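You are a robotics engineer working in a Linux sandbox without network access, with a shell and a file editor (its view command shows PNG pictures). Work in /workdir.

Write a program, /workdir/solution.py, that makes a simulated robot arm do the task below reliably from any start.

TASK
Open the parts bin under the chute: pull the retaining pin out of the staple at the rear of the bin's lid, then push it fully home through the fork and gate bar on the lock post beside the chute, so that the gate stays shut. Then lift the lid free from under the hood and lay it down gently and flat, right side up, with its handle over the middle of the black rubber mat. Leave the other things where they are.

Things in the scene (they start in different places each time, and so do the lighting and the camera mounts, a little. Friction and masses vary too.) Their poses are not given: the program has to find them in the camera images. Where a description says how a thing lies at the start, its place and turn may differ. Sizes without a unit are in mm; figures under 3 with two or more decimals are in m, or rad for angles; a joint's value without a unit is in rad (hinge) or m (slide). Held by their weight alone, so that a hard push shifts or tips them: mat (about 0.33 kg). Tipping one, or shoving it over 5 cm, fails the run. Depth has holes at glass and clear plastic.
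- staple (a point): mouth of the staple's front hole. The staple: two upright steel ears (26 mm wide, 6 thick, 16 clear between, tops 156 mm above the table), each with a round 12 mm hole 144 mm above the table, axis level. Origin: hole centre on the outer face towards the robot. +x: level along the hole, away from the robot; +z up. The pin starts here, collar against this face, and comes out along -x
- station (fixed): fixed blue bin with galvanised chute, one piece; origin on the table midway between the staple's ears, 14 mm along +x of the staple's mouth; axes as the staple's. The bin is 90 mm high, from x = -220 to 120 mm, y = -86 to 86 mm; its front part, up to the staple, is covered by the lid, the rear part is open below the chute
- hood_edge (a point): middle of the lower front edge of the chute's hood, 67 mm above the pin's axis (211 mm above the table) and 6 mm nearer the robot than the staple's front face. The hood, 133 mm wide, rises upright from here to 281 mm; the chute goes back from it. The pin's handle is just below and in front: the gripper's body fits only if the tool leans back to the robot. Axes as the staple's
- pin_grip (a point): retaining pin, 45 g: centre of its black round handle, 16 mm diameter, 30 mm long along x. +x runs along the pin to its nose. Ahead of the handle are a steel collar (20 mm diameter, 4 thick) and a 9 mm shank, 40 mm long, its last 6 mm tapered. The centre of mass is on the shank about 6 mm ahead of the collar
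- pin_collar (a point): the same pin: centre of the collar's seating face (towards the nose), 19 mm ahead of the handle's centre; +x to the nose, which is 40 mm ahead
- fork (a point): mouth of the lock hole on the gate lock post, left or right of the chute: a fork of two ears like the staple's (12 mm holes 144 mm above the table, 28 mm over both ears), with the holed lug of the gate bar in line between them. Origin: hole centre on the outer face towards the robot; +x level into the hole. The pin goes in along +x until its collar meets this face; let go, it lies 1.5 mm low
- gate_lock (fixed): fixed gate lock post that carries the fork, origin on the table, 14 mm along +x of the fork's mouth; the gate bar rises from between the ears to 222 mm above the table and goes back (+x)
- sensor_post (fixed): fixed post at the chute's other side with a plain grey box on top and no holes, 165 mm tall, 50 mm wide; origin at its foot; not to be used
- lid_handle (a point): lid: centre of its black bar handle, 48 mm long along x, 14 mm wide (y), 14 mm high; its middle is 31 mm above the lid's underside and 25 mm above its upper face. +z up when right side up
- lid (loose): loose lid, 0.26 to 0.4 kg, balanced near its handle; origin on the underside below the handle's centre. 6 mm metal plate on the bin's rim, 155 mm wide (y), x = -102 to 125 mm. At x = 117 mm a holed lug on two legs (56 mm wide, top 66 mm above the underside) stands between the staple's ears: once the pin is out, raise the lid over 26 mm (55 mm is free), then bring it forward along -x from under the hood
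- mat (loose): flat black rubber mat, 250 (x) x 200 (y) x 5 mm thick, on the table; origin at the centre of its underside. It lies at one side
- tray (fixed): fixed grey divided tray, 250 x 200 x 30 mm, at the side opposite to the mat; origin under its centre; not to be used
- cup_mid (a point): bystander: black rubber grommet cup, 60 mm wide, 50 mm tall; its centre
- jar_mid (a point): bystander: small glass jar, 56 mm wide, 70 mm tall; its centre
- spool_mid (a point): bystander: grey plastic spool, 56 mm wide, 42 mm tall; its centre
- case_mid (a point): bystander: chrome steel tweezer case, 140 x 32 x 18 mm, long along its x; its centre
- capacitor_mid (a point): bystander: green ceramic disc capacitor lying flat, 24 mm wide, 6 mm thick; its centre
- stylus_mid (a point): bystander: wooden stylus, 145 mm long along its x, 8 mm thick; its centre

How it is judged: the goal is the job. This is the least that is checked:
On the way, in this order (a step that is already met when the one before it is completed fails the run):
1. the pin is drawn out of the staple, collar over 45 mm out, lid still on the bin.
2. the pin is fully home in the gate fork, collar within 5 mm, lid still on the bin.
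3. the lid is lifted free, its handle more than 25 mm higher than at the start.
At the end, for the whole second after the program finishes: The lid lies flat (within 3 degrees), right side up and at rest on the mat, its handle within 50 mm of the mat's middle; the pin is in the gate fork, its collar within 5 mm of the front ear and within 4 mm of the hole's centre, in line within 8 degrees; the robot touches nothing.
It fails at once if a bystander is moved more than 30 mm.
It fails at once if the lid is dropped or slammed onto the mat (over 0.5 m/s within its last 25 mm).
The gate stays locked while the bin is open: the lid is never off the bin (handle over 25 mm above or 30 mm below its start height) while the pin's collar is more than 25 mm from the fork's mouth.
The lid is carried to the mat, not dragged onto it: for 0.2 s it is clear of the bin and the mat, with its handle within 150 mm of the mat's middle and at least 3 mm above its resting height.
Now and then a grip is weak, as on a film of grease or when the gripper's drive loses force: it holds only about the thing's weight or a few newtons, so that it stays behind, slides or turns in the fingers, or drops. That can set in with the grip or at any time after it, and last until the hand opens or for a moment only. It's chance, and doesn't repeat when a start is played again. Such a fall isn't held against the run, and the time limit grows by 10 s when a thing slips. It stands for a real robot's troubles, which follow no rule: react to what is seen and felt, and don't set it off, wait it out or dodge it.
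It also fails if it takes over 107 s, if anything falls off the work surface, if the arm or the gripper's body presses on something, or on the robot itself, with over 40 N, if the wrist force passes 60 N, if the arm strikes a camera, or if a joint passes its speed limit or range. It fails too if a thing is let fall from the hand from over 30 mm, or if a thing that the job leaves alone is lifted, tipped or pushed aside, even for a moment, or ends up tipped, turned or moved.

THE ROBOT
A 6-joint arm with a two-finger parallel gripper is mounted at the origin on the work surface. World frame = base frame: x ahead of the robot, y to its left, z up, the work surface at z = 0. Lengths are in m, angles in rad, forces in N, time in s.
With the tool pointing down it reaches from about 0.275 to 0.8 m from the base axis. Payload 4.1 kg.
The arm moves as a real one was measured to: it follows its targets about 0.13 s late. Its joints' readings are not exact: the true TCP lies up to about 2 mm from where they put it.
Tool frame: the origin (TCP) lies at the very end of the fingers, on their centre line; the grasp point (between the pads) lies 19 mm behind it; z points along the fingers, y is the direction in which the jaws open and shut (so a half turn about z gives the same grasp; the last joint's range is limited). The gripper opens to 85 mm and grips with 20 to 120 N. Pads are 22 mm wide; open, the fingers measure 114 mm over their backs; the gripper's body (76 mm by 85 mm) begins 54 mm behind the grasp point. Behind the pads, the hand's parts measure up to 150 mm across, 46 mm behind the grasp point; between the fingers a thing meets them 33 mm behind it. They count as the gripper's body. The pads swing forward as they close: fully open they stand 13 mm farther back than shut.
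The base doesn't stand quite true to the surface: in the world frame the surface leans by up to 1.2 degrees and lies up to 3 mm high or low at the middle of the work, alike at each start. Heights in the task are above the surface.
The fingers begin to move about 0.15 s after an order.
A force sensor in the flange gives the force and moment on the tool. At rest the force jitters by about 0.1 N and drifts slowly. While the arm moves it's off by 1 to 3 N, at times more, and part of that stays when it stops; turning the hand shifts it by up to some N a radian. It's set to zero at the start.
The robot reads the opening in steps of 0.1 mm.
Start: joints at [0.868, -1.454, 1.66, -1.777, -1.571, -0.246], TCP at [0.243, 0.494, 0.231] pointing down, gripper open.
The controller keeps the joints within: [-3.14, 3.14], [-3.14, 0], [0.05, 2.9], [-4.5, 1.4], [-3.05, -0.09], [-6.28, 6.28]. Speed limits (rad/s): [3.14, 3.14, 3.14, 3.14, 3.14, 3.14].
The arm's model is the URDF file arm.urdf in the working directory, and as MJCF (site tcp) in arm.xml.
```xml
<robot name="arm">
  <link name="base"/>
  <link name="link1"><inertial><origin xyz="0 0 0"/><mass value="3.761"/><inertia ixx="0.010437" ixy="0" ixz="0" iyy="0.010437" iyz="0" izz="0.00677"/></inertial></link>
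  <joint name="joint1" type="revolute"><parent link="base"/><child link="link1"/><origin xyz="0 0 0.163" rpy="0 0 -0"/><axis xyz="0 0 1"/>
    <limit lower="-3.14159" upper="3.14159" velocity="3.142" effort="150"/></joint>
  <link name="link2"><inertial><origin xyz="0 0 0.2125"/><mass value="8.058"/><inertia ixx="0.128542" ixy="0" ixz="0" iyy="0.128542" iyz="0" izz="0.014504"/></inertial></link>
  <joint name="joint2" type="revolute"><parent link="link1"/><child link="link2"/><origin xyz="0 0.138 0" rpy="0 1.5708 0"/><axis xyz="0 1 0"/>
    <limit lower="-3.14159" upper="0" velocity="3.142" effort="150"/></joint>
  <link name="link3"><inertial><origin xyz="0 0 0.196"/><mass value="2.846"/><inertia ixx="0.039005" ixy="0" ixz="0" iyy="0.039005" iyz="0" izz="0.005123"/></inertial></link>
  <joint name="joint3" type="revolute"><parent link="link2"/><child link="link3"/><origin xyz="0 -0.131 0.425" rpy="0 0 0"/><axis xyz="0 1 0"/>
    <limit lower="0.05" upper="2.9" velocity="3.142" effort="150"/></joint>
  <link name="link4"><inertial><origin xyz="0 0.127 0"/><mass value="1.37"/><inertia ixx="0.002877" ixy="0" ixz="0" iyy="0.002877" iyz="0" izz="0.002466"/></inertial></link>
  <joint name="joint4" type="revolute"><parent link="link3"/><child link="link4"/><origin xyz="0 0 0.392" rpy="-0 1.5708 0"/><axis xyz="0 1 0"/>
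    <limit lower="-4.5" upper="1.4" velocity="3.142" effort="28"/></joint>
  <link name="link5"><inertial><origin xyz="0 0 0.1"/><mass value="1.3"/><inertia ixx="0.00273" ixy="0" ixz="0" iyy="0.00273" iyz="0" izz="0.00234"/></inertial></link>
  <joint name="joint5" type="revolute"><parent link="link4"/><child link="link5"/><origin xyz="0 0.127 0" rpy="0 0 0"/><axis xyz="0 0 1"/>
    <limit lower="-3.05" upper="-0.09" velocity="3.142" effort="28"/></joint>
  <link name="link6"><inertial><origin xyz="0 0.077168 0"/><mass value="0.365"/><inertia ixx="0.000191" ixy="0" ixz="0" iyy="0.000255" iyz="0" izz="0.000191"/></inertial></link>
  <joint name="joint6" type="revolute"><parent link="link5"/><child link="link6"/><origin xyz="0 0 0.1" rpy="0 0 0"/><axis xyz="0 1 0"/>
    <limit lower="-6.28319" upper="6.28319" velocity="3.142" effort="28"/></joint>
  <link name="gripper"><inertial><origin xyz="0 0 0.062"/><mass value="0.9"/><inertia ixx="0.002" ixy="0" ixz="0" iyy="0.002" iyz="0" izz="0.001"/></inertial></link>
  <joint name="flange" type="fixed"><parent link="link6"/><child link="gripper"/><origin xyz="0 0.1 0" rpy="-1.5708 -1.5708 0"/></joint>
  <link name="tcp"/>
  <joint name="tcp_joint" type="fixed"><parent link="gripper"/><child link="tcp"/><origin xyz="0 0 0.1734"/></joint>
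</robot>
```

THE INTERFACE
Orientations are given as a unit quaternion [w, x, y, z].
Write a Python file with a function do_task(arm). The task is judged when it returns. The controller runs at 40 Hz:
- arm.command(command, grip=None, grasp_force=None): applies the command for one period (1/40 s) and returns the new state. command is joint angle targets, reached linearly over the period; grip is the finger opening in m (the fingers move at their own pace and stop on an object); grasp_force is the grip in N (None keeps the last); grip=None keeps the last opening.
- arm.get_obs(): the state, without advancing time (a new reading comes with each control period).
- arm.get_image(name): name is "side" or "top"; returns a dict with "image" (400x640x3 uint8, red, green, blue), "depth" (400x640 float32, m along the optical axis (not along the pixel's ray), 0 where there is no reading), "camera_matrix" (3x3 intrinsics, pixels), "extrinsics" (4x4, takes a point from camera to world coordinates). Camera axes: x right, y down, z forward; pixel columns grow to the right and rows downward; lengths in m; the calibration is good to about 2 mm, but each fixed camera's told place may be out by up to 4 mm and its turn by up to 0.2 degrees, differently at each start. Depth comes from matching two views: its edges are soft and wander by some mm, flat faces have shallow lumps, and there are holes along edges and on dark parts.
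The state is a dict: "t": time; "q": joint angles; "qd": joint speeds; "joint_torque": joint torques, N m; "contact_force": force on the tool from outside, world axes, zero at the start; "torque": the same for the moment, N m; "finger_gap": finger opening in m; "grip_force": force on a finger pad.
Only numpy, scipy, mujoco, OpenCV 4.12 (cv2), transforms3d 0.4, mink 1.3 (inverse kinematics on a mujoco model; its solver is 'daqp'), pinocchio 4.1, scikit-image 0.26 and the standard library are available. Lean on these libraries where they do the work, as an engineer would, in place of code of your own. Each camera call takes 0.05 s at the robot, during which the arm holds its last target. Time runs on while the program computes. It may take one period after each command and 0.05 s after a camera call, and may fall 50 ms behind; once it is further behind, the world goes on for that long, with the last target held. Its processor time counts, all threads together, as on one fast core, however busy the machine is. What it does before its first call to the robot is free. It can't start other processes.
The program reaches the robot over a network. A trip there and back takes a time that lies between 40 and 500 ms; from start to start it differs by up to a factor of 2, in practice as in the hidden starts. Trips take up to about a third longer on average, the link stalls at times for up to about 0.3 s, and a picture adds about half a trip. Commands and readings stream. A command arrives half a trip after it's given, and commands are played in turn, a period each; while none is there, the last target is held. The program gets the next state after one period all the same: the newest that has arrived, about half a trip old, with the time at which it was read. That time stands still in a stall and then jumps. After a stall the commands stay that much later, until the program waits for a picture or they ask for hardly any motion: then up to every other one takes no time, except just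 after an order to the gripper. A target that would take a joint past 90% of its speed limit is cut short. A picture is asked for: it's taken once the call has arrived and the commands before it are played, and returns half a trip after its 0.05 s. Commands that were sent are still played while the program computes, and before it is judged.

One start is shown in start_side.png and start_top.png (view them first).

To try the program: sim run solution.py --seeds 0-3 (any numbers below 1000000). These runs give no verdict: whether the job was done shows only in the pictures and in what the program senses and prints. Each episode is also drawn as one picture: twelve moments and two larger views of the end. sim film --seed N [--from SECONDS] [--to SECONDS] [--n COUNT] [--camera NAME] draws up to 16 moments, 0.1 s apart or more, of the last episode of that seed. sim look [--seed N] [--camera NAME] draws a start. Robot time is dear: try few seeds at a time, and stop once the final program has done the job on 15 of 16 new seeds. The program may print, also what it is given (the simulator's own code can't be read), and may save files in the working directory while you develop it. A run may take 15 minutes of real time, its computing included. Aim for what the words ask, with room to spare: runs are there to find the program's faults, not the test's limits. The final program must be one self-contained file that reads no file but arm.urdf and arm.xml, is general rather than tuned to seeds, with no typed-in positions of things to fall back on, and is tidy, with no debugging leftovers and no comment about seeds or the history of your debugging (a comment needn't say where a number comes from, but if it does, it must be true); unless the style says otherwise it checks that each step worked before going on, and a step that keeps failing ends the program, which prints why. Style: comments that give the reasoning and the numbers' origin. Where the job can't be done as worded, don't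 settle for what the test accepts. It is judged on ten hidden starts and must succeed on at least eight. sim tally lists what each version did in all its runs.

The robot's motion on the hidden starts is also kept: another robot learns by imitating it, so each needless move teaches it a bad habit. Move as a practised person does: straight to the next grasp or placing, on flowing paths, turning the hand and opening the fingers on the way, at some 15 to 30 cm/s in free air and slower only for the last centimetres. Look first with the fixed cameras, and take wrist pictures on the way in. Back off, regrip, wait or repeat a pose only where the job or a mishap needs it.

```bash
cd /workdir; ls -la; cat arm.xml; sim --help; nproc
```

View /workdir/start_side.png

View /workdir/start_top.png

```text
total 656
drwxr-xr-x  3 agent agent   4096 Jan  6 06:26 .
drwxr-xr-x 23 root  root    4096 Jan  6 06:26 ..
-rw-r--r--  1 agent agent   2853 Jan  1  1970 arm.urdf
-rw-r--r--  1 agent agent   1908 Jan  1  1970 arm.xml
drwxr-xr-x  2 agent agent   4096 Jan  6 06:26 pics
-rw-r--r--  1 agent agent 321590 Jan  1  1970 start_side.png
-rw-r--r--  1 agent agent 325212 Jan  1  1970 start_top.png
<mujoco model="arm">
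  <compiler angle="radian" eulerseq="XYZ"/>
  <worldbody>
    <body name="link1" pos="0 0 0.163" euler="0 0 -0">
      <joint name="joint1" axis="0 0 1" range="-3.14159 3.14159" armature="2.92"/>
      <inertial pos="0 0 0" mass="3.761" fullinertia="0.010437 0.010437 0.00677 0 0 0"/>
      <body name="link2" pos="0 0.138 0" euler="0 1.5708 0">
        <joint name="joint2" axis="0 1 0" range="-3.14159 0" armature="2.92"/>
        <inertial pos="0 0 0.2125" mass="8.058" fullinertia="0.128542 0.128542 0.014504 0 0 0"/>
        <body name="link3" pos="0 -0.131 0.425" euler="0 0 0">
          <joint name="joint3" axis="0 1 0" range="0.05 2.9" armature="2.59"/>
          <inertial pos="0 0 0.196" mass="2.846" fullinertia="0.039005 0.039005 0.005123 0 0 0"/>
          <body name="link4" pos="0 0 0.392" euler="-0 1.5708 0">
            <joint name="joint4" axis="0 1 0" range="-4.5 1.4" armature="0.302"/>
            <inertial pos="0 0.127 0" mass="1.37" fullinertia="0.002877 0.002877 0.002466 0 0 0"/>
            <body name="link5" pos="0 0.127 0" euler="0 0 0">
              <joint name="joint5" axis="0 0 1" range="-3.05 -0.09" armature="0.297"/>
              <inertial pos="0 0 0.1" mass="1.3" fullinertia="0.00273 0.00273 0.00234 0 0 0"/>
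              <body name="link6" pos="0 0 0.1" euler="0 0 0">
                <joint name="joint6" axis="0 1 0" range="-6.28319 6.28319" armature="0.292"/>
                <inertial pos="0 0.077168 0" mass="0.365" fullinertia="0.000191 0.000255 0.000191 0 0 0"/>
                <body name="gripper" pos="0 0.1 0" euler="-1.5708 -1.5708 0">
                  <inertial pos="0 0 0.062" mass="0.9" diaginertia="0.002 0.002 0.001"/>
                  <site name="tcp" pos="0 0 0.1734"/>
                </body>
              </body>
            </body>
          </body>
        </body>
      </body>
    </body>
  </worldbody>
</mujoco>usage: sim [-h] {run,look,film,tally} ...

positional arguments:
  {run,look,film,tally}

options:
  -h, --help            show this help message and exit
4
```

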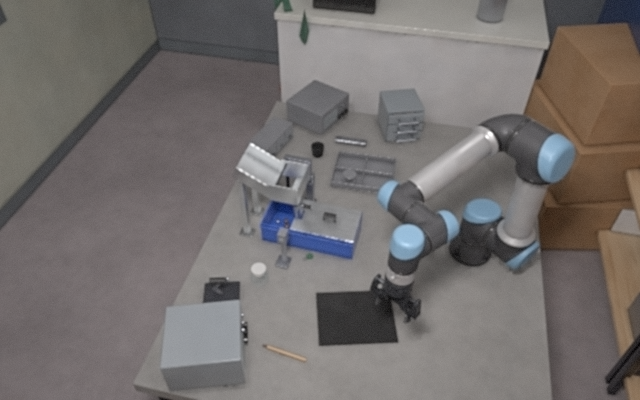

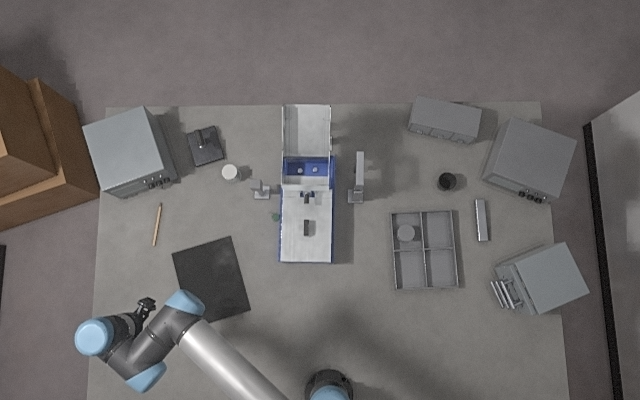

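```bash
cd /workdir; sim run -h; sim look -h; sim film -h; ls pics; cat > cap.py <<'E'
import numpy as np, pickle, time, os
def do_task(arm):
    o=arm.get_obs(); print(o)
    d={}
    for n in ('top','side'):
        d[n]=[]
        for i in range(3):
            d[n].append(arm.get_image(n)); print(arm.get_obs()['t'])
    print(d['top'][0]['extrinsics'],d['top'][0]['camera_matrix'],d['side'][0]['extrinsics'],d['side'][0]['camera_matrix'],d['top'][0].keys())
    os.makedirs('data',exist_ok=True)
    key='%08d'%(abs(d['top'][0]['extrinsics'][0,3])*1e8)
    pickle.dump(d,open('data/%s.pk'%key,'wb')); print(key)
E
sim run cap.py --seeds 0-5
```

```text
usage: sim run [-h] [--seeds SEEDS] [--film] program

positional arguments:
  program

options:
  -h, --help     show this help message and exit
  --seeds SEEDS
  --film
usage: sim look [-h] [--seed SEED] [--camera CAMERA]

options:
  -h, --help       show this help message and exit
  --seed SEED
  --camera CAMERA
usage: sim film [-h] [--seed SEED] [--from START] [--to STOP] [--n N]
                [--camera CAMERA]

options:
  -h, --help       show this help message and exit
  --seed SEED
  --from START
  --to STOP
  --n N
  --camera CAMERA
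seed 0: ran (3.55 s)
  peaks (forces smoothed over 0.04 s; joint_speed as a share of its limit): {'wrist_N': 0.04, 'joint_speed': 0.0}
  printed:
    {'t': 0.0, 'q': array([ 0.867888, -1.453512,  1.660032, -1.777296, -1.5708  , -0.246144]), 'qd': array([ 0.00035759, -0.00030892, -0.00101443, -0.00062339, -0.00108808,
           -0.00039265]), 'joint_torque': array([-1.37037517e-01, -2.70486909e+01, -2.27692193e+01, -2.62025056e+00,
           -1.65670137e-02,  2.64289723e-02]), 'contact_force': array([0., 0., 0.]), 'torque': array([-7.35987866e-05, -1.03555844e-03,  6.26420070e-04]), 'grip_force': 0.0, 'finger_gap': 0.085347}
    0.2667
    0.625
    1.0
    1.3667
    1.7417
    2.15
    [[-0.00581414 -0.98721925  0.15926189  0.34582602]
     [-0.99986109  0.00325139 -0.01634723  0.02053648]
     [ 0.01562048 -0.15933482 -0.98710102  1.5992017 ]
     [ 0.          0.          0.          1.        ]] [[490.02082716   0.         327.34872289]
     [  0.         490.02082716 199.01370418]
     [  0.           0.           1.        ]] [[-0.97060558 -0.18364552  0.1555607   0.28324503]
     [-0.23934194  0.6685546  -0.7040953   1.34638558]
     [ 0.02530313 -0.72063102 -0.6928569   1.46564776]
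     [ 0.          0.          0.          1.        ]] [[534.14593297   0.         314.72126183]
     [  0.         534.14593297 195.67806357]
     [  0.           0.           1.        ]] dict_keys(['image', 'depth', 'camera_matrix', 'extrinsics'])
    34582601
seed 1: ran (3.93 s)
  peaks (forces smoothed over 0.04 s; joint_speed as a share of its limit): {'wrist_N': 0.04, 'joint_speed': 0.0}
  printed:
    {'t': 0.0, 'q': array([ 0.8679  , -1.453488,  1.660008, -1.777308, -1.5708  , -0.246096]), 'qd': array([-0.00028134,  0.00014148, -0.00087815, -0.00027731,  0.00068985,
            0.00041353]), 'joint_torque': array([ -0.12271835, -27.13527887, -22.73653799,  -2.61044438,
             0.05640028,   0.06150702]), 'contact_force': array([0., 0., 0.]), 'torque': array([0.01200271, 0.00800135, 0.00452275]), 'grip_force': 0.0, 'finger_gap': 0.085347}
    0.3
    0.7333
    1.175
    1.6167
    2.0667
    2.5
    [[-0.01993165 -0.9860206   0.16542705  0.33098721]
     [-0.9997438   0.01788052 -0.01387913  0.03068267]
     [ 0.01072719 -0.1656613  -0.98612436  1.62183196]
     [ 0.          0.          0.          1.        ]] [[490.02082716   0.         327.34872289]
     [  0.         490.02082716 199.01370418]
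     [  0.           0.           1.        ]] [[-0.97789242 -0.14210626  0.15340219  0.28287632]
     [-0.20905564  0.68090282 -0.70190248  1.36112667]
     [-0.00470725 -0.7184547  -0.69555782  1.47961694]
     [ 0.          0.          0.          1.        ]] [[534.14593297   0.         314.72126183]
     [  0.         534.14593297 195.67806357]
     [  0.           0.           1.        ]] dict_keys(['image', 'depth', 'camera_matrix', 'extrinsics'])
    33098721
seed 2: ran (3.2 s)
  peaks (forces smoothed over 0.04 s; joint_speed as a share of its limit): {'wrist_N': 0.04, 'joint_speed': 0.0}
  printed:
    {'t': 0.0, 'q': array([ 0.867924, -1.453488,  1.66002 , -1.777296, -1.570812, -0.246072]), 'qd': array([-3.96556432e-04, -4.35383298e-04,  4.98381065e-04,  9.45056904e-05,
            2.42160538e-04, -1.07202713e-03]), 'joint_torque': array([-1.36800305e-01, -2.71934842e+01, -2.27717998e+01, -2.62156692e+00,
           -1.05754198e-02, -4.75483986e-02]), 'contact_force': array([0., 0., 0.]), 'torque': array([-0.00018426,  0.00174373,  0.00131494]), 'grip_force': 0.0, 'finger_gap': 0.085347}
    0.2167
    0.5417
    0.8667
    1.1833
    1.5083
    1.8167
    [[ 0.01500653 -0.98665746  0.16211681  0.34068816]
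     [-0.99921515 -0.02074241 -0.0337467   0.04863658]
     [ 0.03665912 -0.16148315 -0.98619435  1.62456368]
     [ 0.          0.          0.          1.        ]] [[490.02082716   0.         327.34872289]
     [  0.         490.02082716 199.01370418]
     [  0.           0.           1.        ]] [[-0.97033547 -0.1779451   0.1636601   0.27877953]
     [-0.24132431  0.67216759 -0.69996665  1.36413645]
     [ 0.01454862 -0.71869762 -0.69517053  1.50101424]
     [ 0.          0.          0.          1.        ]] [[534.14593297   0.         314.72126183]
     [  0.         534.14593297 195.67806357]
     [  0.           0.           1.        ]] dict_keys(['image', 'depth', 'camera_matrix', 'extrinsics'])
    34068816
seed 3: ran (4.31 s)
  peaks (forces smoothed over 0.04 s; joint_speed as a share of its limit): {'wrist_N': 0.04, 'joint_speed': 0.0}
  printed:
    {'t': 0.0, 'q': array([ 0.867912, -1.453488,  1.659996, -1.777296, -1.570776, -0.246096]), 'qd': array([-5.48715555e-04,  4.40245727e-04,  1.19460192e-05,  2.78425772e-04,
           -5.00208675e-04, -8.55053210e-04]), 'joint_torque': array([-1.92066469e-01, -2.72912750e+01, -2.27866758e+01, -2.54748608e+00,
            2.05841356e-02, -9.45296868e-03]), 'contact_force': array([0., 0., 0.]), 'torque': array([-0.00944907,  0.00147998,  0.00720326]), 'grip_force': 0.0, 'finger_gap': 0.085347}
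    0.35
    0.8417
    1.325
    1.8583
    2.3833
    2.8667
    [[ 0.02312782 -0.99003765  0.13889044  0.35396256]
     [-0.99968798 -0.02421387 -0.00613461  0.03173411]
     [ 0.00943657 -0.13870522 -0.99028875  1.62602792]
     [ 0.          0.          0.          1.        ]] [[490.02082716   0.         327.34872289]
     [  0.         490.02082716 199.01370418]
     [  0.           0.           1.        ]] [[-0.972234   -0.17212791  0.15853399  0.26283339]
     [-0.23322313  0.65718777 -0.7167365   1.36831804]
     [ 0.01918376 -0.73380939 -0.67908451  1.46525615]
     [ 0.          0.          0.          1.        ]] [[534.14593297   0.         314.72126183]
     [  0.         534.14593297 195.67806357]
     [  0.           0.           1.        ]] dict_keys(['image', 'depth', 'camera_matrix', 'extrinsics'])
    35396255
seed 4: ran (3.24 s)
  peaks (forces smoothed over 0.04 s; joint_speed as a share of its limit): {'wrist_N': 0.04, 'joint_speed': 0.0}
  printed:
    {'t': 0.0, 'q': array([ 0.867912, -1.453488,  1.660008, -1.777284, -1.570788, -0.246096]), 'qd': array([-0.00020542,  0.0001974 , -0.00035197, -0.00065127, -0.00074413,
           -0.00017287]), 'joint_torque': array([ -0.14831596, -27.24471755, -22.78697157,  -2.59538133,
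            -0.06962822,  -0.03611759]), 'contact_force': array([0., 0., 0.]), 'torque': array([ 0.00167619, -0.00313503,  0.01467043]), 'grip_force': 0.0, 'finger_gap': 0.085347}
    0.2167
    0.5417
    0.85
    1.2083
    1.525
    1.8583
    [[ 0.01314975 -0.98591685  0.16671845  0.33167038]
     [-0.9999021  -0.01376318 -0.00252454  0.01793332]
     [ 0.00478356 -0.16666893 -0.98600131  1.62627479]
     [ 0.          0.          0.          1.        ]] [[490.02082716   0.         327.34872289]
     [  0.         490.02082716 199.01370418]
     [  0.           0.           1.        ]] [[-0.97852027 -0.15489527  0.13603502  0.29872692]
     [-0.20558548  0.68438732 -0.69953457  1.33488423]
     [ 0.01525395 -0.71247558 -0.70153109  1.49435132]
     [ 0.          0.          0.          1.        ]] [[534.14593297   0.         314.72126183]
     [  0.         534.14593297 195.67806357]
     [  0.           0.           1.        ]] dict_keys(['image', 'depth', 'camera_matrix', 'extrinsics'])
    33167037
seed 5: ran (3.44 s)
  peaks (forces smoothed over 0.04 s; joint_speed as a share of its limit): {'wrist_N': 0.04, 'joint_speed': 0.0}
  printed:
    {'t': 0.0, 'q': array([ 0.867912, -1.453512,  1.660008, -1.77732 , -1.570788, -0.24612 ]), 'qd': array([ 1.46627104e-04,  9.53713945e-04, -5.39614211e-04, -1.06350430e-03,
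           -3.29246789e-05, -4.07175284e-04]), 'joint_torque': array([ -0.14178449, -27.36573949, -22.85310965,  -2.56494685,
            -0.08735073,   0.03075811]), 'contact_force': array([0., 0., 0.]), 'torque': array([-0.01411868, -0.0049657 , -0.00120452]), 'grip_force': 0.0, 'finger_gap': 0.085347}
    0.25
    0.6083
    0.95
    1.3167
    1.675
    2.0417
    [[-0.01455821 -0.98770675  0.15563877  0.33982692]
     [-0.99953209  0.01018785 -0.02884103  0.04305107]
     [ 0.02690086 -0.15598582 -0.98739291  1.61292379]
     [ 0.          0.          0.          1.        ]] [[490.02082716   0.         327.34872289]
     [  0.         490.02082716 199.01370418]
     [  0.           0.           1.        ]] [[-0.97676089 -0.14172502  0.16078615  0.26703963]
     [-0.21417185  0.67437827 -0.70664303  1.35807596]
     [-0.00828168 -0.72465714 -0.68905983  1.48413263]
     [ 0.          0.          0.          1.        ]] [[534.14593297   0.         314.72126183]
     [  0.         534.14593297 195.67806357]
     [  0.           0.           1.        ]] dict_keys(['image', 'depth', 'camera_matrix', 'extrinsics'])
    33982692
6 run
```

```bash
cd /workdir; ls pics data; cd data; i=0; for k in 34582601 33098721 34068816 35396255 33167037 33982692; do mv $k.pk s$i.pk; i=$((i+1)); done; cd ..
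cat > v.py <<'E'
import pickle,numpy as np,cv2
rows=[]
for s in range(6):
    d=pickle.load(open(f'data/s{s}.pk','rb'))
    rows.append(d['top'][0]['image'][...,::-1])
cv2.imwrite('a.png',np.vstack([np.hstack(rows[i:i+2]) for i in (0,2,4)]))
rows=[]
for s in range(6):
    d=pickle.load(open(f'data/s{s}.pk','rb'))
    rows.append(d['side'][0]['image'][...,::-1])
cv2.imwrite('b.png',np.vstack([np.hstack(rows[i:i+2]) for i in (0,2,4)]))
E
python3 v.py
```

View /workdir/a.png

View /workdir/b.png

```text
data:
33098721.pk
33167037.pk
33982692.pk
34068816.pk
34582601.pk
35396255.pk

pics:
```

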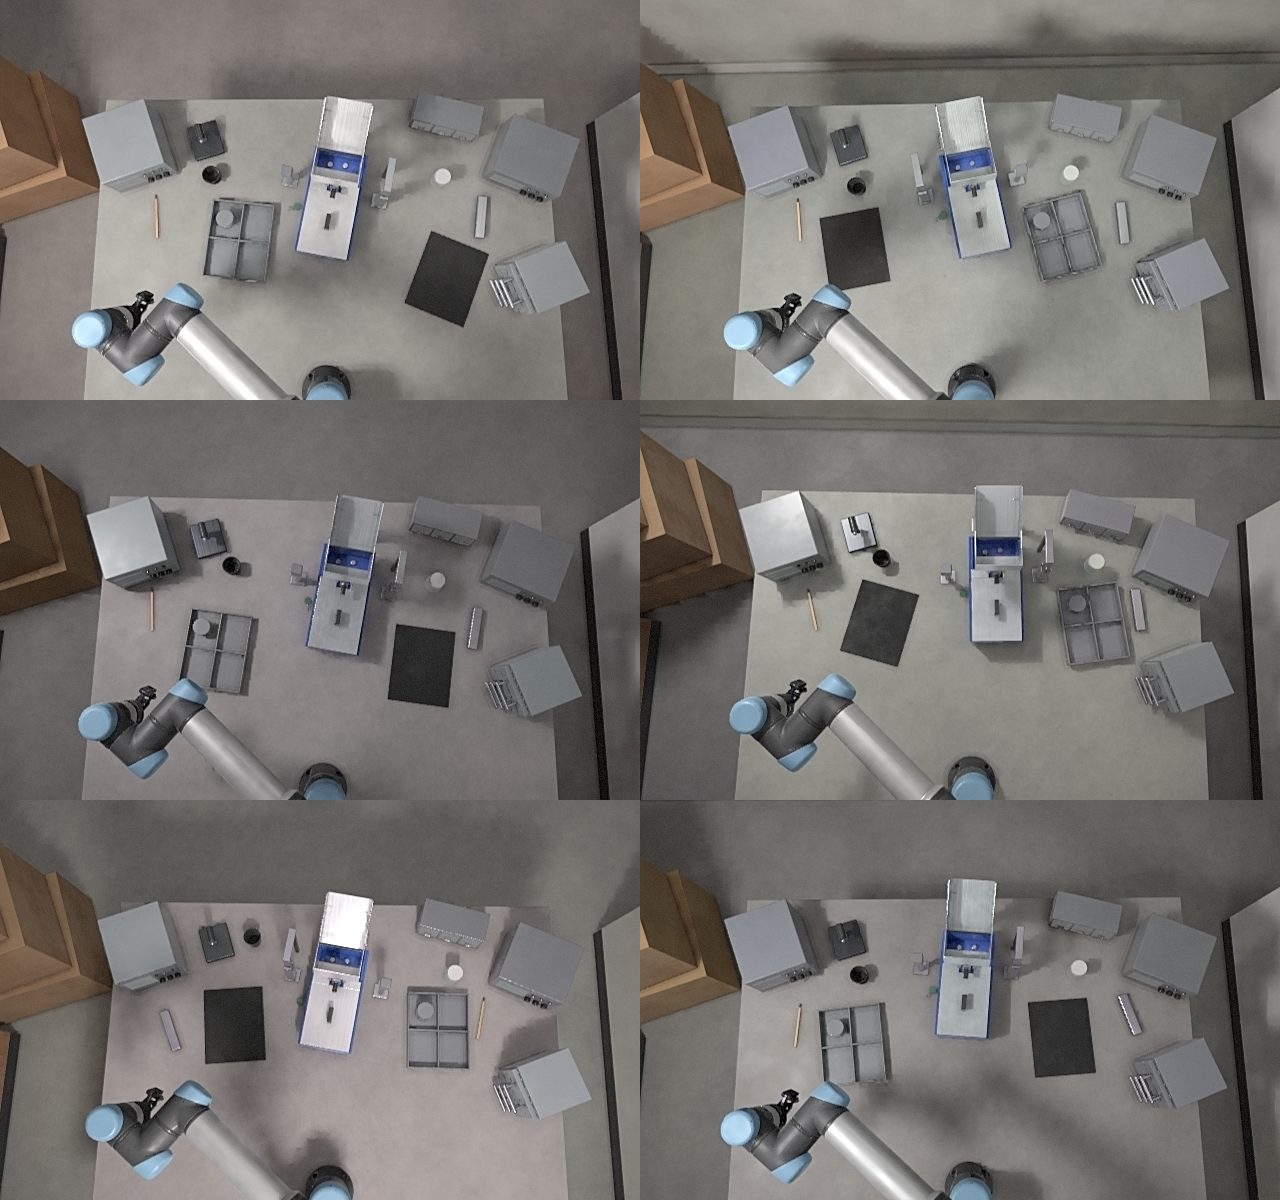

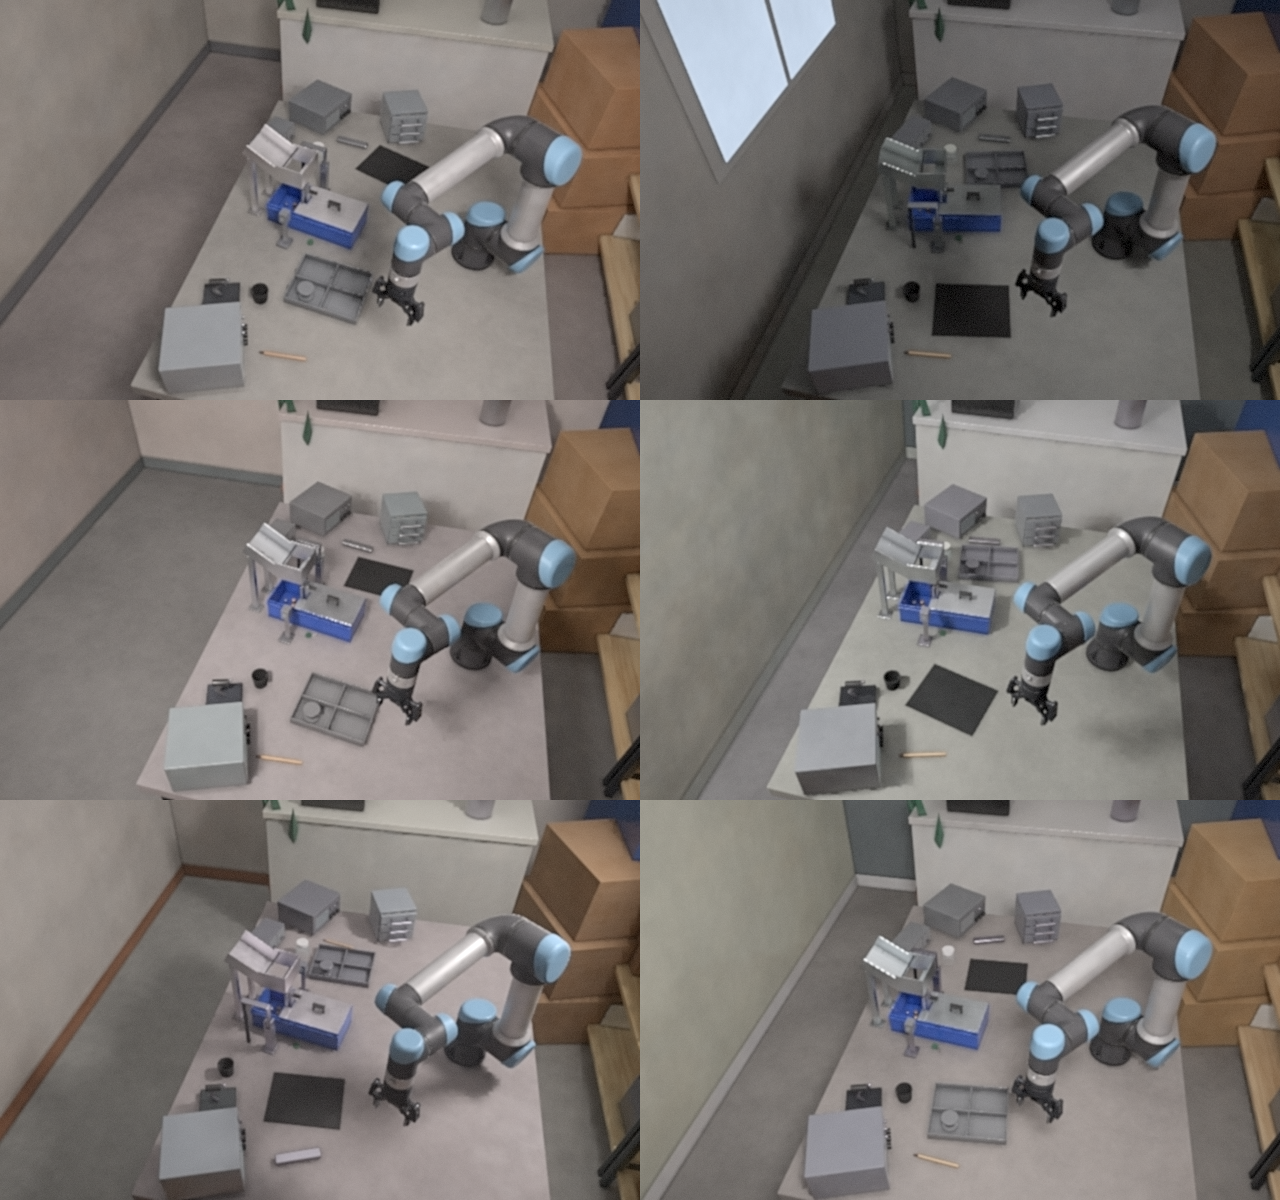

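```bash
cd /workdir; cat > v.py <<'E'
import pickle,numpy as np,cv2
def cloud(im):
    K=im['camera_matrix'];T=im['extrinsics'];z=im['depth']
    v,u=np.mgrid[:400,:640]
    P=np.stack([(u-K[0,2])/K[0,0]*z,(v-K[1,2])/K[1,1]*z,z],-1)
    return P@T[:3,:3].T+T[:3,3]
if __name__=='__main__':
  for s in (0,1,3):
    d=pickle.load(open(f'data/s{s}.pk','rb'))
    out=[]
    for n,(r,c) in (('top',(130,255)),('side',(135,215))):
        im=d[n][0]
        h=cloud(im)[...,2]
        hc=cv2.applyColorMap(np.clip(h/0.3*255,0,255).astype(np.uint8),cv2.COLORMAP_TURBO); hc[im['depth']==0]=0
        a=cv2.resize(im['image'][r:r+140,c:c+160,::-1],None,fx=5,fy=5,interpolation=cv2.INTER_CUBIC)
        b=cv2.resize(hc[r:r+140,c:c+160],None,fx=5,fy=5,interpolation=cv2.INTER_NEAREST)
        out.append(np.hstack([a,b]))
    cv2.imwrite(f'z{s}.png',np.vstack(out))
    a=d['top']
    print(np.std(a[0]['image'].astype(float)-a[1]['image']),np.median(np.abs(a[0]['depth']-a[1]['depth'])))
E
python3 v.py; sim look --seed 0 --camera x
```

View /workdir/z0.png

View /workdir/z1.png

```text
2.5731942507934806 0.004736185
2.5211841181432693 0.0047593117
2.8199175104144314 0.00480932
refused: cameras: side, top
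```

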